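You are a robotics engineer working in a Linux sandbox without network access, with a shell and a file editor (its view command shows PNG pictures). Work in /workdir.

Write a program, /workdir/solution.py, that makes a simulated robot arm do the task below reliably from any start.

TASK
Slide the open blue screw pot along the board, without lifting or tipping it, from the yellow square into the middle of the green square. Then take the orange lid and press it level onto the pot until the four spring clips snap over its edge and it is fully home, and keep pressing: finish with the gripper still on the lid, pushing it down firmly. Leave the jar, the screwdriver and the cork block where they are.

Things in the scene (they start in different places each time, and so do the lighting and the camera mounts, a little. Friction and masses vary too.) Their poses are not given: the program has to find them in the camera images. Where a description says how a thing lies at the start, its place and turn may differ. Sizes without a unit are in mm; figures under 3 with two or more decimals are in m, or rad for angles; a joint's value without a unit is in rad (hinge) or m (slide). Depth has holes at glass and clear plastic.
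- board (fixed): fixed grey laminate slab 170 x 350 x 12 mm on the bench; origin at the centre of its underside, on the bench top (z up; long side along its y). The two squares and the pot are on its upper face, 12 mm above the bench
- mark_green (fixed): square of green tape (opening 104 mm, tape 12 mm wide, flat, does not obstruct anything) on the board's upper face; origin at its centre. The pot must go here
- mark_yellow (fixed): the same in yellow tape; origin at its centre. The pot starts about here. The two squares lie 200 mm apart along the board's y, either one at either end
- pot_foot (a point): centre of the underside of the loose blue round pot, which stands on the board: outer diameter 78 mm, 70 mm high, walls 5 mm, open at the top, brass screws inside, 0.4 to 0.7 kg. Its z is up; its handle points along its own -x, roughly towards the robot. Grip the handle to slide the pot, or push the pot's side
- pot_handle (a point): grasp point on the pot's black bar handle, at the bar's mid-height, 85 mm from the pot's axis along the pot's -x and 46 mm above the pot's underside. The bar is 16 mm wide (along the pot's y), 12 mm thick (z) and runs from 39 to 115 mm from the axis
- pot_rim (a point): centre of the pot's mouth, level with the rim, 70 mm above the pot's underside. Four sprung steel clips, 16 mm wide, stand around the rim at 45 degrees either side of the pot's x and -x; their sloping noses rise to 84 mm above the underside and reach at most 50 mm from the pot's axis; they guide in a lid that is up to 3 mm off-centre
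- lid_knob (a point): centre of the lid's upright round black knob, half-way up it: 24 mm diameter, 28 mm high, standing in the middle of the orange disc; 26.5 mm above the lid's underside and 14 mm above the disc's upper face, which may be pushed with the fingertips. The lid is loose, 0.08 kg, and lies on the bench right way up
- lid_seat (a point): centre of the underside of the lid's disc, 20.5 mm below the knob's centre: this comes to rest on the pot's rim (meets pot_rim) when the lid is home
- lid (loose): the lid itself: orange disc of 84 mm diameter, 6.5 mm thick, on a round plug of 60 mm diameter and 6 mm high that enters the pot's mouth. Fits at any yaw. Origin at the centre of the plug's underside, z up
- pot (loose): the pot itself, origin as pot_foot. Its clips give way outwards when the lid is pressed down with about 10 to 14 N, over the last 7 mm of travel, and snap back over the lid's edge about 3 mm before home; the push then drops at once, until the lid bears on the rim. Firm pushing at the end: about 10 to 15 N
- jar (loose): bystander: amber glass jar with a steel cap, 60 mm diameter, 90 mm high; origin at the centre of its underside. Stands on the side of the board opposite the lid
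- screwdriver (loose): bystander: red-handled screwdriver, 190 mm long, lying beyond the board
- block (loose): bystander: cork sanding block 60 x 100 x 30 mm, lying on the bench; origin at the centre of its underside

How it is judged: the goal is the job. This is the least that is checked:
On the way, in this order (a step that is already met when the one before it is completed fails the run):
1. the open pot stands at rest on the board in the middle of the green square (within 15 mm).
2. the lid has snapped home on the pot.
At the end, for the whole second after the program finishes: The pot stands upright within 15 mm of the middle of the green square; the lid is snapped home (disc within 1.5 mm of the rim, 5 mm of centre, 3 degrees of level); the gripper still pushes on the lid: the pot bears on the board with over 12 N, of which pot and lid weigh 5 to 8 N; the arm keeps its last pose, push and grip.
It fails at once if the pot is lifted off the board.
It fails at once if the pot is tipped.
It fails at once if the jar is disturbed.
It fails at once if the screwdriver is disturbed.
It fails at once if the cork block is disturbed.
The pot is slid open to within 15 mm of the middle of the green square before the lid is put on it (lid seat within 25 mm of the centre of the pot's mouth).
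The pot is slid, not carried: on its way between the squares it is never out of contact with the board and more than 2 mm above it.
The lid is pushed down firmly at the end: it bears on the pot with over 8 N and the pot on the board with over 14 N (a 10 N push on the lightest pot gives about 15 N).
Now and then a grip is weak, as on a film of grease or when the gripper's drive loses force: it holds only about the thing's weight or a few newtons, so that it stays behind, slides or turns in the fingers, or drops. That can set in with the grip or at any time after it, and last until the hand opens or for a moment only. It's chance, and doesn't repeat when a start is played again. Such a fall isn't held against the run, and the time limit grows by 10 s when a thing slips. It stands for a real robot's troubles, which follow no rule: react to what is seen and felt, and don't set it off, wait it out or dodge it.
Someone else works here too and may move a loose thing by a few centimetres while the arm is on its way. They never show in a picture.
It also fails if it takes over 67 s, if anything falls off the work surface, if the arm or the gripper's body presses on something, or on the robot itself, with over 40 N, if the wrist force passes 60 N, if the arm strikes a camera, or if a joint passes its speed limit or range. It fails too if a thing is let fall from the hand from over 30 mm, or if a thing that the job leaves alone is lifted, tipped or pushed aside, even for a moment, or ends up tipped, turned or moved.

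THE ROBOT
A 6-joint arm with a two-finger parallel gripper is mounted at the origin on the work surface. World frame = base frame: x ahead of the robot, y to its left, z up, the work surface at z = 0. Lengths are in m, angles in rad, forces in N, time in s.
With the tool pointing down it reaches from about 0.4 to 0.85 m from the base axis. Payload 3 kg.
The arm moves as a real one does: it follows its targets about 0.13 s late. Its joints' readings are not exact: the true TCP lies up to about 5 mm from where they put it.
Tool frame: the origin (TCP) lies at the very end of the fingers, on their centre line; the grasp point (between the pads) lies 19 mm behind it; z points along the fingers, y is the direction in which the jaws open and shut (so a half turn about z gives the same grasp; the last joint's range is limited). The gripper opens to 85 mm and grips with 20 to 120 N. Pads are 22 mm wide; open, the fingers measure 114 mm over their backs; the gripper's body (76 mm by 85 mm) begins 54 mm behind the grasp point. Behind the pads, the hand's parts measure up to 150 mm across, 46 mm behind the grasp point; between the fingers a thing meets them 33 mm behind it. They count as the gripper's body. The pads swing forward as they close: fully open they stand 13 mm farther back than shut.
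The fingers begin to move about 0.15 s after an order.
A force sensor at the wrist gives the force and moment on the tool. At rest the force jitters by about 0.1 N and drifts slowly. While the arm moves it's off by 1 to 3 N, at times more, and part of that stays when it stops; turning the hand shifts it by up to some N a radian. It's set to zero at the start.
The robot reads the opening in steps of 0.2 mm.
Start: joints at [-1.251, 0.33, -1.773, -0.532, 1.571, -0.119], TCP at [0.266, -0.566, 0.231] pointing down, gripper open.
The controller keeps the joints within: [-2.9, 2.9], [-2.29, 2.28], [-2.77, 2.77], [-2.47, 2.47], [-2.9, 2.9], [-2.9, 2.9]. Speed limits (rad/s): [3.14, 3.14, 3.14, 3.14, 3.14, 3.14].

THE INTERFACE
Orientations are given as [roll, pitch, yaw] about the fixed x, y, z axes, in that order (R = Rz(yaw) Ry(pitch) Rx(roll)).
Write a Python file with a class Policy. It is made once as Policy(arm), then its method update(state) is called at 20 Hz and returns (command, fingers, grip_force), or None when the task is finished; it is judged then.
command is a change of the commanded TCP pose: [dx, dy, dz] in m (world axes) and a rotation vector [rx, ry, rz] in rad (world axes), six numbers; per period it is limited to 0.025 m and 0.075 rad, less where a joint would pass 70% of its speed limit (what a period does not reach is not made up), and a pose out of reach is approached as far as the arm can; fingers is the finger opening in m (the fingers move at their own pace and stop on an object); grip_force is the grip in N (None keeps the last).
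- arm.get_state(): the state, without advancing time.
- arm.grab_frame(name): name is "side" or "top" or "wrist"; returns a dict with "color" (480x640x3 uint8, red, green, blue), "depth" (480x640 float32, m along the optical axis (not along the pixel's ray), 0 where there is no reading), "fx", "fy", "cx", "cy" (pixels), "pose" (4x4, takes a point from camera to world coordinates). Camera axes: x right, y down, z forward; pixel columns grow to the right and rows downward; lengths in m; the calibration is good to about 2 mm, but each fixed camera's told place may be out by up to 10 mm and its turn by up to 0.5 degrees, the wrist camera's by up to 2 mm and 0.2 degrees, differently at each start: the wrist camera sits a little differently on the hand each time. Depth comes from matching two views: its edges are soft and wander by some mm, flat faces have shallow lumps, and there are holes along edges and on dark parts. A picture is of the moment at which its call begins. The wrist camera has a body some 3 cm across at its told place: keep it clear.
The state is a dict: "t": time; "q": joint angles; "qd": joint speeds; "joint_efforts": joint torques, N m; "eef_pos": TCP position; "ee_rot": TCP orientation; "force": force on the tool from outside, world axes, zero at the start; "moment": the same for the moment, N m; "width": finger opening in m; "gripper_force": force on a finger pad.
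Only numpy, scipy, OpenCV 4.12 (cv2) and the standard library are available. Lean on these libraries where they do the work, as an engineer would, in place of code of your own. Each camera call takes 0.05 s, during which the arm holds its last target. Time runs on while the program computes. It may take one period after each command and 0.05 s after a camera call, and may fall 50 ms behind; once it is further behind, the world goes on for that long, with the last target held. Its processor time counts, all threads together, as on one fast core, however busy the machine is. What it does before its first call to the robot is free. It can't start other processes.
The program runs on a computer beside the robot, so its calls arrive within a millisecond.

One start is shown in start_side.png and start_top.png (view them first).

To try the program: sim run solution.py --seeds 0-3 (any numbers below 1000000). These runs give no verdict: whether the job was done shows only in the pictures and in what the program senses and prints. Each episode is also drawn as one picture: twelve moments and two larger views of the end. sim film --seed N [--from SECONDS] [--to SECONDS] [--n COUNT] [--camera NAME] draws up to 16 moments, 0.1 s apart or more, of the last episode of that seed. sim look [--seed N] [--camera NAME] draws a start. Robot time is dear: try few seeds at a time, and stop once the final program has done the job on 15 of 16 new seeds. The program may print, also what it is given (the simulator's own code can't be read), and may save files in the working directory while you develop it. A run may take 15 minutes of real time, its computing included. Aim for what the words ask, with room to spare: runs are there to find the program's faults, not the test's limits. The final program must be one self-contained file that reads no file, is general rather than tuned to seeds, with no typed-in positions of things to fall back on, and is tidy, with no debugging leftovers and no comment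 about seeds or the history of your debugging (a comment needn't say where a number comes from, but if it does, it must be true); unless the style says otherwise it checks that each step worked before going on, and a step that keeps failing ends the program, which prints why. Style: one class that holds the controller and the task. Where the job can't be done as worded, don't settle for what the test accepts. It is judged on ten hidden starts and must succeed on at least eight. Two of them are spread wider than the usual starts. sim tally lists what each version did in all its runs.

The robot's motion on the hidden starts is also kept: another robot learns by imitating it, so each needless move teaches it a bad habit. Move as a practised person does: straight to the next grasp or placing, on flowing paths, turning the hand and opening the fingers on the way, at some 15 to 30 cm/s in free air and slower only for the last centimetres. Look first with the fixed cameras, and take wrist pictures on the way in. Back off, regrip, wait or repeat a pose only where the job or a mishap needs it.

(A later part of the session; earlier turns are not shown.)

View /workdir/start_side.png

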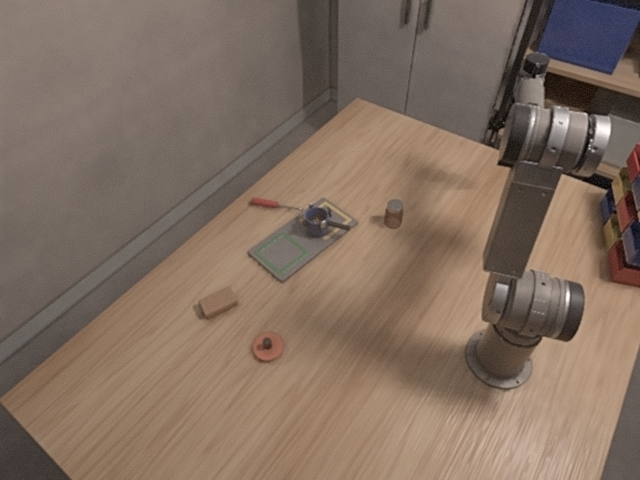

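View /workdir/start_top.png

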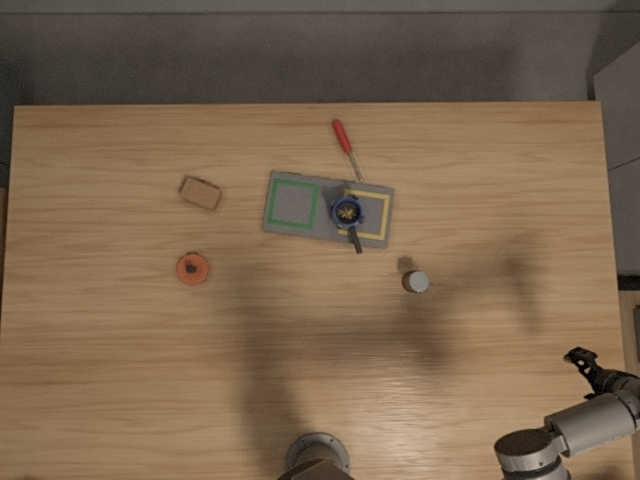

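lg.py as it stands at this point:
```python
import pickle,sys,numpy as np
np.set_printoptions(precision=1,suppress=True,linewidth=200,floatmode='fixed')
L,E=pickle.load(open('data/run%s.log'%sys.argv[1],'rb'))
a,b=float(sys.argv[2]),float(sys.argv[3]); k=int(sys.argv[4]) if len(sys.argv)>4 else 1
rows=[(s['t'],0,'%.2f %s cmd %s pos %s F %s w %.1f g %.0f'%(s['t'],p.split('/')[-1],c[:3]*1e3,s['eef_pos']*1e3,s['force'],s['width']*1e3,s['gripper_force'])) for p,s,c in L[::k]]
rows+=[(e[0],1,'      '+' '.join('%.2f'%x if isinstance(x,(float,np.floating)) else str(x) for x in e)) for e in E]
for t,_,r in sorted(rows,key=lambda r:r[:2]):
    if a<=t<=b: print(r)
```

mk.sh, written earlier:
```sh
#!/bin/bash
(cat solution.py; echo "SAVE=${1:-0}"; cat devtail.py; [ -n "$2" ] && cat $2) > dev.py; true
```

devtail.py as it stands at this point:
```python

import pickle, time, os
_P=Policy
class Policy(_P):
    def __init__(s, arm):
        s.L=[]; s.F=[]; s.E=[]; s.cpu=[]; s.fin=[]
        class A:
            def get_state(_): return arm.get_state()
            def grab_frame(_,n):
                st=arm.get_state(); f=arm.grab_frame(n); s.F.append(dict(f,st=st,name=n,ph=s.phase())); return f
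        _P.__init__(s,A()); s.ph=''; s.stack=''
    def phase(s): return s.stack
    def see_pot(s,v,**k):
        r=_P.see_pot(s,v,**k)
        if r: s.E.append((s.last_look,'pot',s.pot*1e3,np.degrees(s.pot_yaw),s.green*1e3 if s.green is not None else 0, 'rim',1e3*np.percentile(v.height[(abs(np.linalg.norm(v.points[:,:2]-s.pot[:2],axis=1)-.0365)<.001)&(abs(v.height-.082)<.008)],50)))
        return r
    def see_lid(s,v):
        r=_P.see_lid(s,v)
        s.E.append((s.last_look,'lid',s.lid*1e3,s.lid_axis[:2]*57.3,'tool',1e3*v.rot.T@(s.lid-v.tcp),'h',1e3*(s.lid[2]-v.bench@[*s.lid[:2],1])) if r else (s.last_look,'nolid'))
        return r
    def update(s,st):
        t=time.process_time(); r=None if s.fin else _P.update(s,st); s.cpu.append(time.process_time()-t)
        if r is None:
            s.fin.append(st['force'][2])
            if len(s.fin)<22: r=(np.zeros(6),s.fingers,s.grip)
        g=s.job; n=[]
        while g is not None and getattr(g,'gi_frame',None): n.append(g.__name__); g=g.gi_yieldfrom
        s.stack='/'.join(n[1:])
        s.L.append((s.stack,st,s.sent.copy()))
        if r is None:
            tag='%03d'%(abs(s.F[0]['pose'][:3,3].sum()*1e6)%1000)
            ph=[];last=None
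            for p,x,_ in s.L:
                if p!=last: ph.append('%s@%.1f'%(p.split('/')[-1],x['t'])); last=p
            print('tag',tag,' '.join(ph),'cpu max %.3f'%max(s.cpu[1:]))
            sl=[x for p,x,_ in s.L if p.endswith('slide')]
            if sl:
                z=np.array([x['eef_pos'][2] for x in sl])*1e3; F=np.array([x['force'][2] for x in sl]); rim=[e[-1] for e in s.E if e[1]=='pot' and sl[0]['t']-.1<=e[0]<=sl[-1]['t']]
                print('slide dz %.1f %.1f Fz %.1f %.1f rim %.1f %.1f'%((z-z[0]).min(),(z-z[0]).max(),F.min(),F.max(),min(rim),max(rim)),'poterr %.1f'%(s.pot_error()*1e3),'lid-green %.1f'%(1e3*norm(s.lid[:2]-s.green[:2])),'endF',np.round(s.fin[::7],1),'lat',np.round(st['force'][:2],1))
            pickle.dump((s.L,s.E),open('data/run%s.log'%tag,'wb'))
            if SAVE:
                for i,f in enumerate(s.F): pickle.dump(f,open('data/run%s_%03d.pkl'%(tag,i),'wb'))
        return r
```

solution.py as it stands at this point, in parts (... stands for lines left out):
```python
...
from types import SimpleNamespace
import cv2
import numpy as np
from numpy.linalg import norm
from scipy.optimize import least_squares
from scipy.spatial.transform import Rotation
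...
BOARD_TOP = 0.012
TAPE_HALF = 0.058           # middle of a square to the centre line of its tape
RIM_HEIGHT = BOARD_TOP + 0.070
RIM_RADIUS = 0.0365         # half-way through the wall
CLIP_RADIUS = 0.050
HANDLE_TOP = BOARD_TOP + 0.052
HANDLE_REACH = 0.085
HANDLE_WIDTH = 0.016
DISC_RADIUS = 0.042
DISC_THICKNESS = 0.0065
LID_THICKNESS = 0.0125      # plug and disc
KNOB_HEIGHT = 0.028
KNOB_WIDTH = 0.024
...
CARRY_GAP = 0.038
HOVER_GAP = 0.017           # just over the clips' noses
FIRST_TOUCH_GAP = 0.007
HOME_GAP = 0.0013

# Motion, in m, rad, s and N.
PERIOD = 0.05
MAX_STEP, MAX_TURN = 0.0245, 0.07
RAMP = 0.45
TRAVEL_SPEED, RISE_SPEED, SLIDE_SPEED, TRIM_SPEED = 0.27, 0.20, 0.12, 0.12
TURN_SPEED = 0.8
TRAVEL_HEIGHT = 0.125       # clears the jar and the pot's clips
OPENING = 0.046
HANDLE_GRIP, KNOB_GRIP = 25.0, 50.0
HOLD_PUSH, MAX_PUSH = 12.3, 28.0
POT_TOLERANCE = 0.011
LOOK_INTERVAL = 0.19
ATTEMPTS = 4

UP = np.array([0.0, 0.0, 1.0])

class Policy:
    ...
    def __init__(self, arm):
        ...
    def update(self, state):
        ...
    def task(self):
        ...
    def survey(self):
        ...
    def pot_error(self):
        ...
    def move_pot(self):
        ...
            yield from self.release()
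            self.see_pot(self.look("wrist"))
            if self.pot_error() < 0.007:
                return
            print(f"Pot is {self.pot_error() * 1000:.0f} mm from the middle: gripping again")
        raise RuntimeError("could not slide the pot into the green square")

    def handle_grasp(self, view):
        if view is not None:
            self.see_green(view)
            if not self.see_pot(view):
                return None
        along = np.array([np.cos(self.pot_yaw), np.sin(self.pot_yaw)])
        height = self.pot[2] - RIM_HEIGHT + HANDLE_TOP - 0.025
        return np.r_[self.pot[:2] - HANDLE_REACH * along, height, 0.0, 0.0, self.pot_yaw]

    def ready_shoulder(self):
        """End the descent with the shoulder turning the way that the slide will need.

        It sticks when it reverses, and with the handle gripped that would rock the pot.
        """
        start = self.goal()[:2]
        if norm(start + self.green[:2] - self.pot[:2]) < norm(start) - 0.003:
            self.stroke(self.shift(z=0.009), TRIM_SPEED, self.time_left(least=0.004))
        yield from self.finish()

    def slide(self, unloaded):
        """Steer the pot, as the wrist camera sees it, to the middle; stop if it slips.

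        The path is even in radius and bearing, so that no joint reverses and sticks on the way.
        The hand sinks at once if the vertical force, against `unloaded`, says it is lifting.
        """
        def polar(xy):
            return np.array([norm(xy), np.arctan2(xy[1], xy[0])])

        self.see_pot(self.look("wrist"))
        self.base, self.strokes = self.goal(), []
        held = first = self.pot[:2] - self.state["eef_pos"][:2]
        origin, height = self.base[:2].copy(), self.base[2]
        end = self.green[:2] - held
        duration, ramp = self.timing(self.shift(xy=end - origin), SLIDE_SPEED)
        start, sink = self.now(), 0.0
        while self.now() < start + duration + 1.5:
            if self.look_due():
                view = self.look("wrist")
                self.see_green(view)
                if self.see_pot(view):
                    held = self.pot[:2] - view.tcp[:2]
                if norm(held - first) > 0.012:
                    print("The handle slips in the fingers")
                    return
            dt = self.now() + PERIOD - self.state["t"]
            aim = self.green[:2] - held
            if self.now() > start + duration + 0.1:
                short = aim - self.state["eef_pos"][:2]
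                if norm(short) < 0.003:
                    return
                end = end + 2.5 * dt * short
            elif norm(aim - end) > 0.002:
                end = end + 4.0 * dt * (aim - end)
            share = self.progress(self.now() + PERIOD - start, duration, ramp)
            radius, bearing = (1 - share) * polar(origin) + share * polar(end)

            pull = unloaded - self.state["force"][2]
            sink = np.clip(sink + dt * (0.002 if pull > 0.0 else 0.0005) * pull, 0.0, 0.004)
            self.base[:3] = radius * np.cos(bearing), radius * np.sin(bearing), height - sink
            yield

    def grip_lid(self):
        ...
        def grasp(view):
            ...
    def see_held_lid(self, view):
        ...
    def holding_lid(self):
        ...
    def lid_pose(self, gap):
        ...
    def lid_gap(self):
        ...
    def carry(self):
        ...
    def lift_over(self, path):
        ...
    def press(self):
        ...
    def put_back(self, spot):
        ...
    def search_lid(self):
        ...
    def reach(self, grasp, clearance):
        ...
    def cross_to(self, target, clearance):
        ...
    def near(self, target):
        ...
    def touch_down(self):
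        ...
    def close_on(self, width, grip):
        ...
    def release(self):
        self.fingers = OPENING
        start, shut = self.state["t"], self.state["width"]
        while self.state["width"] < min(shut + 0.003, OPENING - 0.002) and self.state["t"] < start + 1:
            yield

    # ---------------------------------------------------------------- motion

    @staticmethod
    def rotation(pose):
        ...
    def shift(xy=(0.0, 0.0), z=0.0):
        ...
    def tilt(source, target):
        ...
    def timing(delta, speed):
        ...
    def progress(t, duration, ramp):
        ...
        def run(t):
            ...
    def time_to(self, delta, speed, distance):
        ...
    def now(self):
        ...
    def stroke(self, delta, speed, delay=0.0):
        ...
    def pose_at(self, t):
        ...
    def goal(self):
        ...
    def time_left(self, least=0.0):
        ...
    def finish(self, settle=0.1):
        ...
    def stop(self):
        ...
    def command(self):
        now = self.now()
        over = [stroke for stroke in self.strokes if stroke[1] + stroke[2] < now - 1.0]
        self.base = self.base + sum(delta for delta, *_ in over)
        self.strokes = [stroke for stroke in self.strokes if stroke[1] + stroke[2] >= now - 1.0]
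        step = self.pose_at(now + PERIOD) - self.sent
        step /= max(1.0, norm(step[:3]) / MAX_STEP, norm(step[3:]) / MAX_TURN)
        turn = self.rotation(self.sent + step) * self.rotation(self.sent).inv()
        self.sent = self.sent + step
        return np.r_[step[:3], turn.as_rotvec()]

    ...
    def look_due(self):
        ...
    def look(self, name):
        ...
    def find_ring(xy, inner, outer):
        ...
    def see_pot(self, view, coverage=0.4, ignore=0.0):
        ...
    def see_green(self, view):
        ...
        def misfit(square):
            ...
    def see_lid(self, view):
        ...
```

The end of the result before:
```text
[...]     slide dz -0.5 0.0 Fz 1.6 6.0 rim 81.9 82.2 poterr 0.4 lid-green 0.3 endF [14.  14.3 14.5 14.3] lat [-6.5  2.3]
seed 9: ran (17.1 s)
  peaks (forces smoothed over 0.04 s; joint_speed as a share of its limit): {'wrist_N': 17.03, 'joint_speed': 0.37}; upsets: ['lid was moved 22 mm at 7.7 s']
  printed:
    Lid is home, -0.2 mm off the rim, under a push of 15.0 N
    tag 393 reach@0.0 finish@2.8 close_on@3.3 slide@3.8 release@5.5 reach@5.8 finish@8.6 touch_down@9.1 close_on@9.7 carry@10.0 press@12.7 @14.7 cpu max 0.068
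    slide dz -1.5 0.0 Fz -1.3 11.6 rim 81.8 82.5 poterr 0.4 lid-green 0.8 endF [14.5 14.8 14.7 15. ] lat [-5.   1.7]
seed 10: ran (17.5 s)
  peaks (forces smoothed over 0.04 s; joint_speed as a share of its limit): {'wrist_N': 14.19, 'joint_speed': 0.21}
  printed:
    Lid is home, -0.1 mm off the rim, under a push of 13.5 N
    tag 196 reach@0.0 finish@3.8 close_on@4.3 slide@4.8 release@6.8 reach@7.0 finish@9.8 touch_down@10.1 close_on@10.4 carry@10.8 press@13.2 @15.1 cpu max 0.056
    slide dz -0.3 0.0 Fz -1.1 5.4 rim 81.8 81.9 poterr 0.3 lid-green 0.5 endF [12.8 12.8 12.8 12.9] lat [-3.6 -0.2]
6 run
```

```bash
cd /workdir; sim run dev.py --seeds 11-22 | grep -v -e drawn -e printed: | sed 's/peaks (.*limit)//'
```

```text
seed 11: ran (18.7 s)
  : {'wrist_N': 14.06, 'joint_speed': 0.3}
    Lid is home, -0.3 mm off the rim, under a push of 13.5 N
    tag 043 reach@0.0 finish@3.4 close_on@3.5 slide@4.0 release@6.2 reach@6.4 finish@10.0 touch_down@10.3 close_on@10.8 carry@11.1 press@14.4 @16.3 cpu max 0.052
    slide dz -0.5 0.0 Fz 4.5 7.1 rim 81.7 81.9 poterr 3.4 lid-green 3.3 endF [13.2 13.5 13.5 13.6] lat [-3.2 -0.7]
seed 12: ran (20.55 s)
  : {'wrist_N': 23.26, 'joint_speed': 0.42}
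    The lid slipped out of the fingers
    Lid is home, -0.3 mm off the rim, under a push of 15.2 N
    tag 236 reach@0.0 finish@3.7 close_on@4.2 slide@4.7 release@7.0 reach@7.3 finish@10.0 touch_down@10.3 close_on@10.6 carry@10.9 stop@11.6 release@11.8 reach@12.0 finish@13.1 touch_down@13.4 close_on@13.7 carry@14.0 press@16.4 @18.1 cpu max 0.065
    slide dz -3.5 1.5 Fz -5.0 11.9 rim 81.8 82.9 poterr 2.2 lid-green 2.8 endF [14.5 14.8 14.8 15. ] lat [-3.3  0.4]
seed 13: ran (15.15 s)
  : {'wrist_N': 26.64, 'joint_speed': 0.31}; upsets: ['lid was moved 32 mm at 0.9 s']
    Lid is home, 0.0 mm off the rim, under a push of 14.0 N
    tag 075 reach@0.0 finish@2.9 close_on@3.0 slide@3.5 release@5.0 reach@5.2 finish@7.5 touch_down@8.0 close_on@8.5 carry@8.8 press@10.8 @12.8 cpu max 0.052
    slide dz -0.6 0.0 Fz 4.0 9.7 rim 81.9 82.1 poterr 1.2 lid-green 1.5 endF [13.2 13.5 13.6 13.6] lat [-3.5  1. ]
seed 14: ran (22.45 s)
  : {'wrist_N': 32.42, 'joint_speed': 0.45}
    Giving up: could not get the lid onto the pot
    tag 511 reach@0.0 finish@2.6 close_on@3.1 slide@3.6 release@7.2 reach@7.3 finish@10.1 touch_down@10.4 close_on@10.5 release@10.9 reach@11.1 finish@12.3 touch_down@12.6 close_on@12.7 release@13.1 reach@13.3 finish@14.5 touch_down@14.8 close_on@14.9 release@15.3 reach@15.5 finish@16.8 touch_down@17.1 close_on@17.2 release@17.6 reach@17.8 finish@19.0 touch_down@19.3 close_on@19.4 release@19.9 @20.1 cpu max 0.053
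    slide dz -1.6 0.7 Fz -5.5 10.7 rim 81.9 82.6 poterr 5.1 lid-green 349.5 endF [30.7  2.7  5.5  5.5] lat [-0.1  1.5]
seed 15: ran (16.15 s)
  : {'wrist_N': 17.38, 'joint_speed': 0.36}
    Lid is home, 0.2 mm off the rim, under a push of 14.3 N
    tag 652 reach@0.0 finish@2.5 close_on@2.7 slide@3.1 release@5.2 reach@5.5 finish@8.2 touch_down@8.5 close_on@9.1 carry@9.4 press@11.8 @13.8 cpu max 0.050
    slide dz -0.4 0.0 Fz 3.6 5.6 rim 82.1 82.3 poterr 1.2 lid-green 1.7 endF [14.5 14.3 14.2 14.3] lat [-4.7  0.6]
seed 16: ran (16.15 s)
  : {'wrist_N': 18.94, 'joint_speed': 0.27}; upsets: ['lid was moved 20 mm at 0.9 s']
    Lid is home, -0.0 mm off the rim, under a push of 14.0 N
    tag 211 reach@0.0 finish@3.4 close_on@3.5 slide@4.0 release@6.7 reach@6.8 finish@8.8 touch_down@9.1 close_on@9.7 carry@10.0 press@11.7 @13.8 cpu max 0.067
    slide dz -0.8 0.0 Fz 4.4 10.3 rim 81.9 82.2 poterr 1.4 lid-green 2.2 endF [13.3 13.6 13.5 13.5] lat [-1.9  2.7]
seed 17: ran (16.75 s)
  : {'wrist_N': 15.39, 'joint_speed': 0.31}
    Lid is home, 0.1 mm off the rim, under a push of 14.0 N
    tag 257 reach@0.0 finish@3.2 close_on@3.4 slide@3.8 release@5.4 reach@5.7 finish@8.5 touch_down@8.8 close_on@9.4 carry@9.7 press@12.4 @14.3 cpu max 0.055
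    slide dz -0.5 0.0 Fz 3.7 8.1 rim 81.9 82.2 poterr 2.1 lid-green 2.1 endF [14.3 14.2 14.3 14.2] lat [-5.8 -1.6]
seed 18: ran (17.85 s)
  : {'wrist_N': 14.84, 'joint_speed': 0.24}; upsets: ['lid was moved 35 mm at 8.1 s']
    Lid is home, -0.3 mm off the rim, under a push of 13.2 N
    tag 623 reach@0.0 finish@3.4 close_on@3.5 slide@4.0 release@5.6 reach@5.8 finish@9.2 touch_down@9.4 close_on@10.1 carry@10.3 press@13.5 @15.4 cpu max 0.057
    slide dz -1.0 0.0 Fz 2.2 12.2 rim 81.6 82.1 poterr 1.4 lid-green 1.7 endF [12.6 12.6 12.6 12.6] lat [-3.4 -2.6]
seed 19: ran (15.85 s)
  : {'wrist_N': 25.12, 'joint_speed': 0.21}
    Lid is home, -0.1 mm off the rim, under a push of 12.7 N
    tag 961 reach@0.0 finish@3.2 close_on@3.4 slide@3.9 release@5.8 reach@6.0 finish@8.3 touch_down@8.8 close_on@9.3 carry@9.6 press@11.6 @13.4 cpu max 0.065
    slide dz -0.5 0.7 Fz -3.7 6.2 rim 81.8 82.0 poterr 1.3 lid-green 1.4 endF [12.2 12.4 12.4 12.3] lat [-4.6  0.1]
seed 20: ran (16.85 s)
  : {'wrist_N': 31.97, 'joint_speed': 0.31}; upsets: ['lid was moved 26 mm at 0.8 s']
    Lid is home, -0.1 mm off the rim, under a push of 13.9 N
    tag 079 reach@0.0 finish@2.7 close_on@3.2 slide@3.6 release@6.0 reach@6.2 finish@8.9 touch_down@9.2 close_on@9.7 carry@10.0 press@12.6 @14.4 cpu max 0.066
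    slide dz -1.6 0.0 Fz -1.5 12.3 rim 81.8 82.4 poterr 2.0 lid-green 1.8 endF [13.6 13.8 13.8 13.5] lat [-6.9 -1.6]
seed 21: ran (15.2 s)
  : {'wrist_N': 14.59, 'joint_speed': 0.35}
    Lid is home, -0.0 mm off the rim, under a push of 14.3 N
    tag 236 reach@0.0 finish@3.2 close_on@3.4 slide@3.8 release@5.4 reach@5.7 finish@7.8 touch_down@8.1 close_on@8.6 carry@8.9 press@10.7 @12.8 cpu max 0.058
    slide dz -0.3 0.0 Fz 3.7 6.4 rim 81.9 82.1 poterr 3.3 lid-green 3.5 endF [13.7 14.  13.9 13.8] lat [-4.8 -0.2]
seed 22: ran (16.15 s)
  : {'wrist_N': 14.39, 'joint_speed': 0.27}
    Lid is home, -0.4 mm off the rim, under a push of 13.9 N
    tag 249 reach@0.0 finish@3.3 close_on@3.8 slide@4.2 release@6.5 reach@6.7 finish@8.8 touch_down@9.2 close_on@9.6 carry@9.9 press@11.8 @13.8 cpu max 0.059
    slide dz -1.9 0.0 Fz -1.8 2.1 rim 81.5 81.7 poterr 1.6 lid-green 1.3 endF [13.4 13.4 13.4 13.3] lat [-4.3 -1. ]
12 run
```

```bash
cd /workdir; python3 lg.py 511 2.8 7.5 3 | cut -c1-110;  python3 lg.py 511 9.5 13.2 1 | cut -c1-110; ls -t pics | head -12; sim film --seed 14 --from 9.8 --to 11.2 --n 8 --camera wrist
```

```text
2.85 finish cmd [ 413.6 -158.9   42.7] pos [ 414.3 -160.7   39.9] F [ 0.2 -0.2  0.5] w 46.0 g 0
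3.00 finish cmd [ 413.6 -158.9   45.5] pos [ 414.0 -159.7   41.7] F [ 0.2  0.4 -0.1] w 46.0 g 0
3.15 close_on cmd [ 413.6 -158.9   45.5] pos [ 413.8 -159.2   45.0] F [ 0.6  0.2 -0.1] w 46.0 g 0
3.30 close_on cmd [ 413.6 -158.9   45.5] pos [ 413.7 -159.2   45.8] F [ 0.4  0.2 -0.1] w 46.0 g 0
3.45 close_on cmd [ 413.6 -158.9   45.5] pos [ 413.7 -159.2   46.0] F [ 0.2  0.1 -0.2] w 25.2 g 0
3.60 slide cmd [ 413.5 -158.8   45.5] pos [ 413.8 -159.2   46.2] F [ 1.3  0.0 -0.2] w 15.3 g 28
      3.60 pot [ 497.7 -141.7   80.2] 11.05 [447.0  33.7 129.6] rim 81.94
3.80 slide cmd [ 413.2 -151.8   45.2] pos [ 413.8 -159.2   46.2] F [ 1.0  0.3 -0.6] w 15.3 g 28
      3.80 pot [ 497.7 -141.7   80.2] 11.00 [447.0  33.7 129.4] rim 81.95
4.00 slide cmd [ 411.2 -129.9   45.5] pos [ 412.4 -153.1   44.8] F [-0.0 -3.4 10.4] w 15.3 g 30
      4.00 pot [ 496.0 -136.3   80.2] 10.60 [447.0  33.7 129.3] rim 82.45
4.20 slide cmd [ 407.5 -104.8   45.5] pos [ 410.7 -134.2   44.9] F [ 0.3 -2.7  9.0] w 15.3 g 30
      4.20 pot [ 494.4 -117.4   80.2] 10.65 [447.0  33.6 129.0] rim 82.40
4.40 slide cmd [402.3 -80.5  45.5] pos [ 407.4 -109.6   44.9] F [ 0.7 -1.6  9.1] w 15.3 g 30
      4.40 pot [491.1 -92.8  80.2] 10.60 [446.9  33.5 128.7] rim 82.46
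4.60 slide cmd [395.6 -57.1  45.5] pos [402.5 -85.3  45.1] F [ 0.7 -2.0  8.5] w 15.3 g 29
      4.60 pot [486.3 -68.3  80.3] 10.65 [446.6  33.5 128.7] rim 82.36
4.80 slide cmd [387.7 -34.7  45.5] pos [396.4 -61.7  46.0] F [ 0.2 -0.1  0.2] w 15.3 g 28
      4.80 pot [480.4 -44.5  80.2] 10.85 [446.3  33.4 130.1] rim 82.12
5.00 slide cmd [378.5 -13.3  43.5] pos [389.2 -39.0  46.7] F [-0.2 -0.1 -4.8] w 15.3 g 28
      5.00 pot [473.4 -21.5  80.3] 11.00 [446.2  32.5 133.0] rim 82.08
5.20 slide cmd [368.7   6.2  43.9] pos [381.0 -17.5  45.4] F [ 0.9 -1.9  4.6] w 15.3 g 29
      5.20 pot [464.7  -0.3  80.3] 10.85 [446.0  33.2 133.1] rim 82.42
5.40 slide cmd [363.4  15.6  44.6] pos [373.4   2.2  45.1] F [ 0.6 -2.2  7.5] w 15.3 g 29
      5.40 pot [457.0  19.4  80.4] 10.81 [445.9  33.2 132.8] rim 82.48
5.60 slide cmd [363.0  16.2  45.5] pos [371.1  13.9  44.5] F [ 1.2 -2.4  9.9] w 15.3 g 30
      5.60 pot [454.5  30.9  80.5] 10.82 [445.8  33.0 132.9] rim 82.59
5.80 slide cmd [359.8  16.0  45.5] pos [370.7  16.3  45.2] F [ 1.7 -1.1  3.8] w 15.3 g 29
      5.80 pot [454.4  33.6  80.4] 10.85 [445.7  32.9 132.6] rim 82.45
6.00 slide cmd [355.7  15.5  45.5] pos [370.0  16.5  45.5] F [ 1.6 -0.2  2.4] w 15.3 g 29
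      6.00 pot [453.8  33.9  80.4] 10.91 [445.7  32.9 132.5] rim 82.36
6.20 slide cmd [351.8  15.0  45.5] pos [369.5  16.6  45.7] F [1.9 0.1 1.5] w 15.3 g 29
      6.20 pot [453.5  34.0  80.4] 11.02 [445.7  32.9 132.5] rim 82.20
6.40 slide cmd [348.1  14.5  45.5] pos [369.1  16.6  45.8] F [1.7 0.6 1.5] w 15.3 g 29
      6.40 pot [453.0  34.0  80.4] 11.01 [445.7  32.9 132.5] rim 82.13
6.60 slide cmd [344.7  14.0  45.5] pos [368.6  16.4  45.8] F [1.5 0.4 1.9] w 15.3 g 29
      6.60 pot [452.6  33.8  80.4] 10.94 [445.7  32.9 132.5] rim 82.19
6.80 slide cmd [341.4  13.6  45.5] pos [368.2  16.0  45.9] F [1.4 1.4 2.7] w 15.3 g 29
      6.80 pot [452.2  33.7  80.4] 11.24 [445.7  32.9 132.3] rim 82.16
7.00 slide cmd [338.3  13.6  45.5] pos [367.8  15.0  45.9] F [1.0 1.9 3.6] w 15.3 g 29
      7.00 pot [451.9  32.6  80.3] 11.05 [445.7  32.9 132.3] rim 82.17
7.20 release cmd [337.5  13.7  45.5] pos [367.4  14.5  45.9] F [1.5 1.3 3.6] w 15.3 g 29
7.35 reach cmd [337.5  13.7  45.6] pos [367.1  14.3  45.7] F [-0.1  0.2 -0.0] w 21.2 g 0
      7.35 pot [451.9  32.1  80.4] 11.50 [445.7  32.9 132.3] rim 81.98
9.50 reach cmd [601.0 299.8  96.7] pos [603.6 265.9 117.6] F [-0.4  0.0  1.0] w 46.0 g 0
9.55 reach cmd [606.2 306.7  77.6] pos [613.3 274.2 112.8] F [1.2 0.5 1.0] w 46.0 g 0
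      9.55 lid [607.8 307.3  10.4] [0.3 0.0] tool [  2.9 -34.0 102.2] h 12.46
9.65 reach cmd [607.3 307.9  67.6] pos [626.2 286.8 100.2] F [1.0 0.3 0.8] w 46.0 g 0
9.70 reach cmd [607.5 308.2  57.6] pos [629.7 291.1  91.9] F [1.3 0.5 1.3] w 46.0 g 0
9.75 reach cmd [607.6 308.2  38.5] pos [632.1 295.0  80.5] F [ 0.6  0.7 -0.8] w 46.0 g 0
      9.75 lid [607.8 308.2  10.6] [0.3 0.2] tool [-19.3 -18.2  70.4] h 12.46
9.85 reach cmd [607.6 308.2  30.4] pos [634.9 298.9  61.2] F [ 0.6  0.3 -1.1] w 46.0 g 0
9.90 reach cmd [607.6 308.2  23.9] pos [636.1 299.9  52.8] F [0.1 0.5 0.3] w 46.0 g 0
9.95 reach cmd [607.6 308.2  15.9] pos [636.6 300.3  42.5] F [ 0.5 -0.1 -1.2] w 46.0 g 0
      9.95 lid [608.0 308.6  10.8] [0.2 0.1] tool [-25.5 -14.0  32.3] h 12.50
10.05 reach cmd [607.6 308.2  14.3] pos [636.3 300.3  25.9] F [ 0.1 -0.5 -1.6] w 46.0 g 0
10.10 finish cmd [607.6 308.2  13.7] pos [637.1 301.6  21.0] F [ 1.2 -0.1  0.1] w 46.0 g 0
10.15 finish cmd [607.6 308.2  13.6] pos [637.4 303.1  16.4] F [ 0.7 -0.0 -0.4] w 46.0 g 0
10.20 finish cmd [607.6 308.2  13.6] pos [637.4 304.2  12.9] F [ 0.1  0.8 -1.2] w 46.0 g 0
10.25 finish cmd [607.6 308.2  13.6] pos [637.3 305.3  10.9] F [ 0.2  0.2 -0.3] w 46.0 g 0
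10.30 finish cmd [607.6 308.2  13.6] pos [637.4 306.2   9.9] F [ 0.4  0.3 -0.4] w 40.1 g 0
10.35 finish cmd [607.6 308.2  13.6] pos [638.0 307.3  10.4] F [-0.7 -1.2  9.4] w 32.9 g 5
10.40 touch_down cmd [607.6 308.2  13.1] pos [638.6 307.8  10.9] F [-0.5 -2.7 11.6] w 26.0 g 6
10.45 touch_down cmd [607.6 308.2  12.7] pos [638.8 307.7  10.9] F [-1.8 -1.6 13.1] w 25.2 g 7
10.50 close_on cmd [607.6 308.2  10.9] pos [638.8 307.8  10.9] F [-2.7 -2.4 15.2] w 25.2 g 8
10.55 close_on cmd [607.6 308.2  10.9] pos [639.0 307.9  10.8] F [-3.2 -2.1 18.2] w 25.2 g 9
10.60 close_on cmd [607.6 308.2  10.9] pos [639.4 308.1  10.8] F [-4.8 -2.5 24.6] w 25.2 g 12
10.65 close_on cmd [607.6 308.2  10.9] pos [639.8 308.3  10.7] F [-5.5 -2.2 28.0] w 25.2 g 14
10.70 close_on cmd [607.6 308.2  10.9] pos [640.1 309.3  11.0] F [-2.2  1.5 29.0] w 19.3 g 15
10.75 close_on cmd [607.6 308.2  10.9] pos [640.6 309.0  11.1] F [ 3.0 -5.3 26.7] w 11.8 g 13
10.80 close_on cmd [607.6 308.2  10.9] pos [640.4 309.5  11.0] F [ 0.3  6.3 24.4] w 4.4 g 12
10.85 close_on cmd [607.6 308.2  10.9] pos [640.2 310.0  10.9] F [-0.1  5.7 25.5] w 0.4 g 13
10.90 release cmd [607.6 308.2  10.9] pos [640.1 310.0  10.9] F [ 0.1  4.5 26.1] w 0.2 g 13
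10.95 release cmd [607.6 308.2  10.9] pos [640.1 310.0  10.9] F [-0.0  4.4 25.9] w 0.2 g 13
11.00 release cmd [607.6 308.2  10.9] pos [640.1 310.0  10.9] F [ 0.0  4.0 25.9] w 0.2 g 13
11.05 release cmd [607.6 308.2  10.9] pos [640.1 310.0  10.9] F [ 0.1  4.3 26.1] w 0.2 g 13
11.10 reach cmd [607.6 308.2  11.1] pos [640.2 309.9  10.9] F [ 0.8 -0.6 31.4] w 5.9 g 16
      11.10 lid [608.9 313.0  11.3] [ 1.7 -0.2] tool [-30.0  -9.4  -0.1] h 12.90
11.20 reach cmd [607.6 308.2  12.0] pos [640.2 309.9  10.9] F [ 0.8 -0.0 26.3] w 20.8 g 13
11.25 reach cmd [607.6 308.2  14.3] pos [640.0 309.8  10.7] F [ 0.3  1.4 10.0] w 28.5 g 5
11.30 reach cmd [607.6 308.2  23.9] pos [639.8 309.8  10.2] F [-0.0  1.0  0.6] w 35.9 g 0
      11.30 lid [609.4 311.3  11.0] [ 0.6 -0.4] tool [-29.5  -7.6  -0.4] h 12.60
11.40 reach cmd [607.6 308.2  30.7] pos [639.7 309.8  10.2] F [0.5 0.4 0.4] w 45.8 g 0
11.45 reach cmd [607.6 308.2  38.1] pos [638.9 309.5  10.3] F [ 0.1  0.2 -2.0] w 46.0 g 0
11.50 reach cmd [607.6 308.3  51.1] pos [638.7 309.5  14.4] F [-0.4  0.2 -1.5] w 46.0 g 0
      11.50 lid [609.7 310.9  10.8] [0.3 0.1] tool [-28.0  -7.3   4.1] h 12.37
11.60 reach cmd [607.9 308.9  55.5] pos [639.2 309.6  27.3] F [0.9 0.7 0.2] w 46.0 g 0
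11.65 reach cmd [608.5 309.8  58.1] pos [638.7 309.4  33.1] F [ 0.5  0.7 -0.7] w 46.0 g 0
11.70 reach cmd [609.4 311.2  59.4] pos [638.7 309.4  40.3] F [0.8 0.5 0.7] w 46.0 g 0
      11.70 lid [610.1 311.1  10.7] [0.3 0.1] tool [-27.1  -7.3  30.0] h 12.41
11.80 reach cmd [609.4 311.3  58.4] pos [638.1 309.8  49.2] F [0.5 0.2 0.9] w 46.0 g 0
11.85 reach cmd [609.4 311.3  56.0] pos [637.3 310.2  50.5] F [0.6 0.2 0.3] w 46.0 g 0
11.90 reach cmd [609.4 311.3  46.3] pos [636.4 310.5  50.4] F [-0.5 -0.1 -0.5] w 46.0 g 0
      11.90 lid [609.6 311.4  10.7] [0.1 0.2] tool [-25.1  -6.2  40.3] h 12.42
12.00 reach cmd [609.4 311.3  39.6] pos [637.4 311.5  51.6] F [0.3 0.2 0.2] w 46.0 g 0
12.05 reach cmd [609.4 311.3  32.5] pos [637.8 311.8  50.9] F [0.3 0.5 1.7] w 46.0 g 0
12.10 reach cmd [609.4 311.3  20.8] pos [638.2 312.0  46.5] F [-0.1  0.0  0.8] w 46.0 g 0
      12.10 lid [609.6 310.7  10.7] [0.3 0.0] tool [-27.6  -4.5  36.4] h 12.40
12.20 reach cmd [609.4 311.3  17.2] pos [638.5 312.1  34.5] F [ 0.4 -0.0 -0.4] w 46.0 g 0
12.25 reach cmd [609.4 311.3  15.2] pos [638.9 312.2  28.8] F [0.2 1.0 0.5] w 46.0 g 0
12.30 finish cmd [609.4 311.3  14.6] pos [638.9 312.2  22.1] F [ 1.2  0.5 -0.1] w 46.0 g 0
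12.35 finish cmd [609.4 311.3  14.5] pos [638.7 312.1  16.6] F [ 0.2  0.5 -0.8] w 46.0 g 0
12.40 finish cmd [609.4 311.3  14.5] pos [638.6 312.1  13.1] F [-0.1  0.3 -1.0] w 46.0 g 0
12.45 finish cmd [609.4 311.3  14.5] pos [638.8 312.1  11.3] F [ 0.3  0.2 -0.4] w 46.0 g 0
12.50 finish cmd [609.4 311.3  14.5] pos [639.0 312.0  10.5] F [ 0.6 -0.1 -0.4] w 40.1 g 0
12.55 finish cmd [609.4 311.3  14.5] pos [639.4 311.9  10.4] F [ 0.6 -2.0  7.7] w 32.9 g 4
12.60 touch_down cmd [609.4 311.3  14.1] pos [640.1 312.0  10.9] F [ 0.8 -1.3  6.3] w 26.0 g 3
12.65 touch_down cmd [609.4 311.3  13.6] pos [640.2 312.0  11.0] F [ 0.1 -2.2  7.4] w 25.0 g 4
12.70 close_on cmd [609.4 311.3  10.9] pos [640.3 312.0  10.9] F [-1.1 -1.8  9.3] w 25.0 g 5
12.75 close_on cmd [609.4 311.3  10.9] pos [640.4 312.1  10.9] F [-2.3 -1.2 12.6] w 25.0 g 6
12.80 close_on cmd [609.4 311.3  10.9] pos [641.0 312.4  10.8] F [-4.5 -1.0 21.7] w 25.0 g 11
12.85 close_on cmd [609.4 311.3  10.9] pos [641.7 312.6  10.7] F [-5.4 -1.2 27.1] w 25.0 g 13
12.90 close_on cmd [609.4 311.3  10.9] pos [642.2 313.4  11.0] F [-2.2  6.3 27.0] w 19.3 g 13
12.95 close_on cmd [609.4 311.3  10.9] pos [642.5 313.5  11.1] F [ 1.4 -4.1 28.3] w 11.8 g 14
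13.00 close_on cmd [609.4 311.3  10.9] pos [642.7 313.2  11.1] F [ 4.4 -3.0 23.5] w 4.4 g 12
13.05 close_on cmd [609.4 311.3  10.9] pos [642.6 313.2  10.9] F [ 1.2 -2.8 24.5] w 0.4 g 12
13.10 release cmd [609.4 311.3  10.9] pos [642.7 313.1  10.9] F [ 0.8  1.4 26.2] w 0.2 g 13
13.15 release cmd [609.4 311.3  10.9] pos [642.7 313.1  10.9] F [ 0.7  1.1 26.2] w 0.2 g 13
13.20 release cmd [609.4 311.3  10.9] pos [642.7 313.1  10.9] F [ 0.8  0.9 26.4] w 0.2 g 13
film_47_22.png
film_47_21.png
film_47_20.png
film_47_19.png
film_47_18.png
film_47_17.png
film_47_16.png
film_47_15.png
film_47_14.png
film_47_13.png
film_47_12.png
film_47_11.png
picture: /workdir/pics/part_0_14.png
```

```bash
cd /workdir; python3 - <<'E'
import pickle,numpy as np,glob
np.set_printoptions(precision=3,suppress=True,linewidth=200)
L,E=pickle.load(open('data/run511.log','rb'))
for p,s,c in L[::4]:
    if s['t']<10.5: print('%.2f'%s['t'],p[-8:],c,s['eef_pos'],'r %.3f'%np.hypot(*s['eef_pos'][:2]),s['q'],s['ee_rot'])
for f in glob.glob('data/run*.log'):
    L,E=pickle.load(open(f,'rb')); r=[np.hypot(*s['eef_pos'][:2]) for p,s,c in L]; print(f,'%.3f %.3f'%(min(r),max(r)),'q3min %.2f'%min(s['q'][2] for p,s,c in L),[e[4] for e in E if e[1]=='pot'][-1][:2].round(), E[0][2].round(),round(E[0][3]))
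E
```

```text
0.00 ot/reach [ 0.265 -0.565  0.231  0.     0.    -1.132] [ 0.265 -0.566  0.231] r 0.625 [-1.251  0.33  -1.773 -0.532  1.571 -0.119] [-3.141  0.001 -1.132]
0.25 ot/reach [ 0.27  -0.552  0.227  0.     0.    -1.088] [ 0.265 -0.565  0.231] r 0.625 [-1.251  0.33  -1.774 -0.532  1.571 -0.119] [-3.141  0.001 -1.132]
0.45 ot/reach [ 0.285 -0.51   0.216  0.     0.    -0.952] [ 0.271 -0.548  0.226] r 0.611 [-1.234  0.304 -1.828 -0.559  1.571 -0.159] [-3.141  0.002 -1.075]
0.65 ot/reach [ 0.303 -0.461  0.204  0.     0.    -0.792] [ 0.286 -0.506  0.215] r 0.581 [-1.184  0.249 -1.945 -0.621  1.571 -0.246] [-3.141  0.002 -0.937]
0.85 ot/reach [ 0.321 -0.412  0.191  0.     0.    -0.632] [ 0.304 -0.457  0.203] r 0.549 [-1.119  0.194 -2.068 -0.689  1.571 -0.34 ] [-3.141  0.002 -0.779]
1.05 ot/reach [ 0.339 -0.363  0.178  0.     0.    -0.472] [ 0.322 -0.408  0.19 ] r 0.520 [-1.045  0.15  -2.178 -0.755  1.571 -0.427] [-3.141  0.002 -0.619]
1.30 ot/reach [ 0.361 -0.301  0.162  0.     0.    -0.272] [ 0.343 -0.351  0.175] r 0.491 [-0.949  0.114 -2.287 -0.829  1.571 -0.514] [-3.141  0.001 -0.435]
1.55 ot/reach [ 0.387 -0.23   0.144  0.     0.    -0.042] [ 0.366 -0.289  0.159] r 0.466 [-0.828  0.1   -2.384 -0.911  1.571 -0.597] [-3.141  0.001 -0.231]
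1.85 ot/reach [ 0.408 -0.172  0.128  0.     0.     0.151] [ 0.394 -0.216  0.144] r 0.449 [-0.668  0.112 -2.464 -1.012  1.571 -0.676] [ 3.137 -0.005  0.008]
2.10 ot/reach [ 0.415 -0.159  0.097  0.     0.     0.21 ] [ 0.412 -0.171  0.126] r 0.446 [-0.56   0.174 -2.495 -1.106  1.571 -0.727] [ 3.137 -0.006  0.166]
2.35 ot/reach [ 0.414 -0.159  0.045  0.     0.     0.205] [ 0.417 -0.162  0.089] r 0.447 [-0.538  0.34  -2.523 -1.301  1.571 -0.742] [ 3.136 -0.006  0.204]
2.65 r/finish [ 0.414 -0.159  0.036  0.     0.     0.205] [ 0.415 -0.161  0.046] r 0.446 [-0.538  0.542 -2.539 -1.517  1.571 -0.742] [ 3.137 -0.005  0.204]
2.85 r/finish [ 0.414 -0.159  0.043  0.     0.     0.205] [ 0.414 -0.161  0.04 ] r 0.444 [-0.538  0.568 -2.54  -1.542  1.571 -0.742] [ 3.139 -0.003  0.204]
3.05 r/finish [ 0.414 -0.159  0.045  0.     0.     0.205] [ 0.414 -0.159  0.043] r 0.443 [-0.536  0.549 -2.541 -1.52   1.571 -0.742] [ 3.141 -0.     0.206]
3.25 close_on [ 0.414 -0.159  0.045  0.     0.     0.205] [ 0.414 -0.159  0.046] r 0.443 [-0.535  0.536 -2.542 -1.507  1.571 -0.742] [ 3.141 -0.     0.207]
3.45 close_on [ 0.414 -0.159  0.045  0.     0.     0.205] [ 0.414 -0.159  0.046] r 0.443 [-0.535  0.534 -2.542 -1.505  1.571 -0.741] [ 3.141 -0.     0.205]
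3.70 ot/slide [ 0.414 -0.158  0.045  0.     0.     0.205] [ 0.414 -0.159  0.046] r 0.443 [-0.535  0.534 -2.542 -1.505  1.571 -0.741] [ 3.141 -0.     0.205]
3.95 ot/slide [ 0.412 -0.142  0.045  0.     0.     0.205] [ 0.413 -0.156  0.045] r 0.442 [-0.531  0.534 -2.545 -1.505  1.571 -0.734] [-3.14   0.002  0.204]
4.20 ot/slide [ 0.407 -0.105  0.045  0.     0.     0.205] [ 0.411 -0.134  0.045] r 0.432 [-0.488  0.53  -2.573 -1.527  1.571 -0.692] [-3.138  0.005  0.203]
4.50 ot/slide [ 0.401 -0.075  0.045  0.     0.     0.205] [ 0.405 -0.098  0.045] r 0.417 [-0.416  0.529 -2.623 -1.575  1.571 -0.62 ] [-3.138  0.005  0.204]
4.75 ot/slide [ 0.392 -0.046  0.045  0.     0.     0.205] [ 0.398 -0.068  0.046] r 0.404 [-0.355  0.529 -2.665 -1.619  1.571 -0.559] [-3.139  0.004  0.204]
5.00 ot/slide [ 0.379 -0.013  0.044  0.     0.     0.205] [ 0.389 -0.039  0.047] r 0.391 [-0.291  0.536 -2.71  -1.675  1.571 -0.495] [ 3.142 -0.     0.204]
5.30 ot/slide [0.367 0.01  0.044 0.    0.    0.205] [ 0.376 -0.008  0.045] r 0.376 [-0.218  0.566 -2.76  -1.758  1.571 -0.423] [ 3.14  -0.002  0.205]
5.55 ot/slide [0.363 0.016 0.045 0.    0.    0.205] [0.371 0.012 0.045] r 0.372 [-0.169  0.568 -2.772 -1.768  1.571 -0.373] [-3.141  0.002  0.205]
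5.80 ot/slide [0.36  0.016 0.045 0.    0.    0.205] [0.371 0.016 0.045] r 0.371 [-0.157  0.564 -2.774 -1.766  1.571 -0.362] [-3.141  0.002  0.205]
6.10 ot/slide [0.355 0.015 0.045 0.    0.    0.205] [0.37  0.017 0.046] r 0.370 [-0.157  0.554 -2.774 -1.751  1.571 -0.362] [-3.139  0.006  0.205]
6.35 ot/slide [0.35  0.015 0.045 0.    0.    0.205] [0.369 0.017 0.046] r 0.370 [-0.157  0.548 -2.774 -1.743  1.571 -0.362] [-3.139  0.008  0.205]
6.60 ot/slide [0.345 0.014 0.045 0.    0.    0.205] [0.369 0.016 0.046] r 0.369 [-0.157  0.544 -2.774 -1.736  1.569 -0.362] [-3.139  0.011  0.205]
6.90 ot/slide [0.341 0.014 0.045 0.    0.    0.205] [0.368 0.015 0.046] r 0.368 [-0.159  0.539 -2.774 -1.728  1.568 -0.366] [-3.139  0.014  0.206]
7.15 /release [0.338 0.014 0.045 0.    0.    0.205] [0.368 0.015 0.046] r 0.368 [-0.162  0.535 -2.774 -1.723  1.568 -0.367] [-3.138  0.016  0.205]
7.35 id/reach [0.338 0.014 0.046 0.    0.    0.205] [0.367 0.014 0.046] r 0.367 [-0.162  0.533 -2.774 -1.719  1.567 -0.367] [-3.139  0.018  0.205]
7.65 id/reach [0.338 0.014 0.064 0.    0.    0.205] [0.367 0.014 0.048] r 0.367 [-0.162  0.519 -2.774 -1.704  1.566 -0.367] [-3.139  0.018  0.205]
7.90 id/reach [0.339 0.015 0.107 0.    0.    0.205] [0.363 0.015 0.071] r 0.363 [-0.162  0.328 -2.772 -1.504  1.566 -0.367] [-3.137  0.025  0.205]
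8.15 id/reach [0.374 0.054 0.125 0.    0.    0.205] [0.37  0.019 0.105] r 0.370 [-0.148  0.094 -2.715 -1.212  1.566 -0.35 ] [-3.137  0.026  0.203]
8.45 id/reach [0.419 0.105 0.125 0.    0.    0.205] [0.412 0.062 0.121] r 0.417 [-0.027  0.124 -2.565 -1.101  1.566 -0.228] [3.141 0.018 0.201]
8.70 id/reach [0.464 0.155 0.125 0.    0.    0.205] [0.456 0.11  0.121] r 0.469 [ 0.08   0.233 -2.404 -1.048  1.566 -0.122] [3.139 0.018 0.202]
8.95 id/reach [0.516 0.214 0.125 0.    0.    0.205] [0.503 0.16  0.122] r 0.528 [ 0.169  0.346 -2.216 -0.974  1.566 -0.031] [3.138 0.018 0.201]
9.25 id/reach [0.563 0.265 0.124 0.    0.    0.205] [0.558 0.22  0.122] r 0.600 [ 0.253  0.481 -1.974 -0.867  1.568  0.051] [3.138 0.017 0.202]
9.50 id/reach [0.601 0.3   0.097 0.    0.    0.205] [0.604 0.266 0.118] r 0.660 [ 0.303  0.607 -1.758 -0.778  1.568  0.101] [3.137 0.015 0.202]
9.75 id/reach [0.608 0.308 0.038 0.    0.    0.205] [0.632 0.295 0.081] r 0.698 [ 0.331  0.755 -1.615 -0.773  1.569  0.129] [3.136 0.025 0.202]
10.05 id/reach [0.608 0.308 0.014 0.    0.    0.205] [0.636 0.3   0.026] r 0.704 [ 0.336  0.88  -1.593 -0.875  1.569  0.134] [3.136 0.027 0.201]
10.25 d/finish [0.608 0.308 0.014 0.    0.    0.205] [0.637 0.305 0.011] r 0.707 [ 0.341  0.918 -1.584 -0.911  1.573  0.138] [3.141 0.021 0.203]
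10.45 uch_down [0.608 0.308 0.013 0.    0.    0.205] [0.639 0.308 0.011] r 0.709 [ 0.343  0.923 -1.58  -0.918  1.574  0.138] [-3.14   0.015  0.204]
data/run511.log 0.363 0.727 q3min -2.77 [446.  33.] [ 497. -139.   82.] 12
data/run249.log 0.504 0.685 q3min -2.31 [584. 123.] [617. -67.  82.] 3
data/run010.log 0.488 0.625 q3min -2.32 [ 592. -151.] [628.  36.  82.] 15
data/run652.log 0.455 0.625 q3min -2.50 [546.  13.] [ 512. -167.   82.] -25
data/run236.log 0.428 0.680 q3min -2.51 [541. 141.] [544.  25.  82.] -11
data/run750.log 0.476 0.678 q3min -2.34 [ 638. -100.] [649. 102.  82.] 3
data/run257.log 0.440 0.662 q3min -2.48 [561. 114.] [542.   5.  82.] 13
data/run651.log 0.477 0.723 q3min -2.38 [578. -20.] [635.  48.  82.] -11
data/run196.log 0.464 0.660 q3min -2.37 [635. -30.] [650. 137.  82.] -27
data/run290.log 0.553 0.705 q3min -2.10 [690.  61.] [ 704. -119.   82.] -27
data/run937.log 0.439 0.633 q3min -2.51 [571.  36.] [533. -45.  82.] -3
data/run623.log 0.485 0.665 q3min -2.33 [645. 162.] [625.  42.  82.] 17
data/run361.log 0.476 0.710 q3min -2.35 [ 619. -179.] [622.  19.  82.] -20
data/run075.log 0.478 0.625 q3min -2.40 [ 557. -178.] [572. -96.  82.] -21
data/run961.log 0.518 0.695 q3min -2.21 [685. 112.] [676. -38.  82.] -28
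data/run393.log 0.422 0.628 q3min -2.60 [509.  24.] [ 527. -123.   82.] 0
data/run211.log 0.453 0.625 q3min -2.43 [ 554. -205.] [574.  -0.  82.] -13
data/run968.log 0.449 0.674 q3min -2.45 [ 597. -171.] [551. -43.  82.] -31
data/run043.log 0.433 0.638 q3min -2.49 [574. 198.] [546.   6.  82.] -12
data/run883.log 0.424 0.712 q3min -2.60 [ 501. -127.] [500. -26.  82.] 25
data/run079.log 0.456 0.625 q3min -2.46 [582.  34.] [ 579. -180.   82.] -5
data/run241.log 0.491 0.700 q3min -2.30 [618. 220.] [653.  25.  82.] -22
```

```bash
cd /workdir; python3 - <<'E'
s=open('solution.py').read()
def rep(a,b):
    global s
    assert s.count(a)==1,a
    s=s.replace(a,b)
a=s.index("    def handle_grasp("); b=s.index("    def slide(self")
s=s[:a]+'''    def handle_grasp(self, view):
        """The grasp on the handle. Near the base the hand leans out to keep the slide in reach."""
        if view is not None:
            self.see_green(view)
            if not self.see_pot(view):
                return None
        along = np.array([np.cos(self.pot_yaw), np.sin(self.pot_yaw)])
        start, end = self.pot[:2] - HANDLE_REACH * along, self.green[:2] - HANDLE_REACH * along
        lean = np.clip((INNER_REACH + 0.02 - min(norm(start), norm(end))) / HAND_LENGTH, 0.0, 0.22)
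        height = self.pot[2] - RIM_HEIGHT + HANDLE_TOP - 0.025
        return np.r_[start, height, -lean * along[1], lean * along[0], self.pot_yaw]

    def ready_shoulder(self):
        """End the descent with the shoulder turning the way that the slide will need.

        It sticks when it reverses, and with the handle gripped that would rock the pot.
        """
        start = self.goal()[:2]
        end = start + self.green[:2] - self.pot[:2]
        if norm(start) - max(norm(end), SHOULDER_TURN) > 0.003:
            self.stroke(self.shift(z=0.009), TRIM_SPEED, self.time_left(least=0.004))
        yield from self.finish()

'''+s[b:]
rep('''TURN_SPEED = 0.8
''','''TURN_SPEED = 0.8
INNER_REACH = 0.380         # the elbow is near its stop with the wrist this close to the base
SHOULDER_TURN = 0.42        # outside this radius the shoulder turns back as the hand draws in
HAND_LENGTH = 0.28          # wrist to fingertips
''')
rep('''        step = self.pose_at(now + PERIOD) - self.sent
''','''        pose = self.pose_at(now + PERIOD)
        outward = pose[:2] / norm(pose[:2])
        wrist = (pose[:2] + HAND_LENGTH * np.array([pose[4], -pose[3]])) @ outward
        pose[:2] += max(INNER_REACH - wrist, 0.0) * outward
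        step = pose - self.sent
''')
rep('''self.state["t"] < start + 1:
            yield
''','''self.state["t"] < start + 1:
            yield
        if norm(self.state["eef_pos"] - self.sent[:3]) > 0.012 and norm(self.state["qd"]) < 0.03:
            self.sent[:3] = self.state["eef_pos"]   # the controller did not reach what was sent
            self.base, self.strokes = self.sent.copy(), []
''')
open('solution.py','w').write(s)
E
sed -i "s/'%03d'%(abs(s.F\[0\]\['pose'\]\[:3,3\].sum()\*1e6)%1000)/'%04d'%(abs(s.F[0]['pose'][:3,3].sum()*1e7)%10000)/" devtail.py; rm data/run*; ./mk.sh 0; sim run dev.py --seeds 12,14,13,20 | grep -v -e printed: | sed 's/peaks (.*limit)//'
```

```text
seed 12: ran (18.1 s)
  : {'wrist_N': 15.49, 'joint_speed': 0.4}
    Lid is home, -0.3 mm off the rim, under a push of 15.5 N
    tag 2366 reach@0.0 finish@3.7 close_on@4.2 slide@4.7 release@7.5 reach@7.7 finish@10.4 touch_down@10.7 close_on@11.2 carry@11.4 press@13.8 @15.7 cpu max 0.055
    slide dz -1.5 0.0 Fz -1.0 11.5 rim 81.7 82.5 poterr 1.8 lid-green 1.5 endF [15.  15.1 15.3 15.3] lat [-3.3  0.7]
seed 14: ran (15.55 s)
  : {'wrist_N': 16.24, 'joint_speed': 0.4}
    Giving up: the lid is caught in the clips, 2.4 mm from home
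    tag 5118 reach@0.0 finish@2.6 close_on@3.1 slide@3.6 release@5.8 reach@6.0 finish@8.7 touch_down@9.0 close_on@9.2 carry@9.6 press@11.8 @13.2 cpu max 0.052
    slide dz -0.4 0.0 Fz -1.3 8.9 rim 81.9 82.1 poterr 1.0 lid-green 0.8 endF [15.7 15.9 15.8 15.8] lat [-3.4  0.5]
seed 13: ran (15.15 s)
  : {'wrist_N': 26.64, 'joint_speed': 0.31}; upsets: ['lid was moved 32 mm at 0.9 s']
    Lid is home, 0.0 mm off the rim, under a push of 14.0 N
    tag 0756 reach@0.0 finish@2.9 close_on@3.0 slide@3.5 release@5.0 reach@5.2 finish@7.5 touch_down@8.0 close_on@8.5 carry@8.8 press@10.8 @12.8 cpu max 0.052
    slide dz -0.6 0.0 Fz 4.0 9.7 rim 81.9 82.1 poterr 1.2 lid-green 1.5 endF [13.2 13.5 13.6 13.6] lat [-3.5  1. ]
seed 20: ran (16.85 s)
  : {'wrist_N': 31.97, 'joint_speed': 0.31}; upsets: ['lid was moved 26 mm at 0.8 s']
    Lid is home, -0.2 mm off the rim, under a push of 13.9 N
    tag 0797 reach@0.0 finish@2.7 close_on@3.2 slide@3.6 release@6.0 reach@6.2 finish@8.9 touch_down@9.2 close_on@9.7 carry@10.0 press@12.6 @14.4 cpu max 0.050
    slide dz -1.6 0.0 Fz -1.5 12.3 rim 81.8 82.4 poterr 2.0 lid-green 2.0 endF [13.6 13.8 13.8 13.5] lat [-6.9 -1.6]
seed 12 drawn, picture: /workdir/pics/film_51_12.png
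seed 13 drawn, picture: /workdir/pics/film_51_13.png
seed 14 drawn, picture: /workdir/pics/film_51_14.png
seed 20 drawn, picture: /workdir/pics/film_51_20.png
4 run
```

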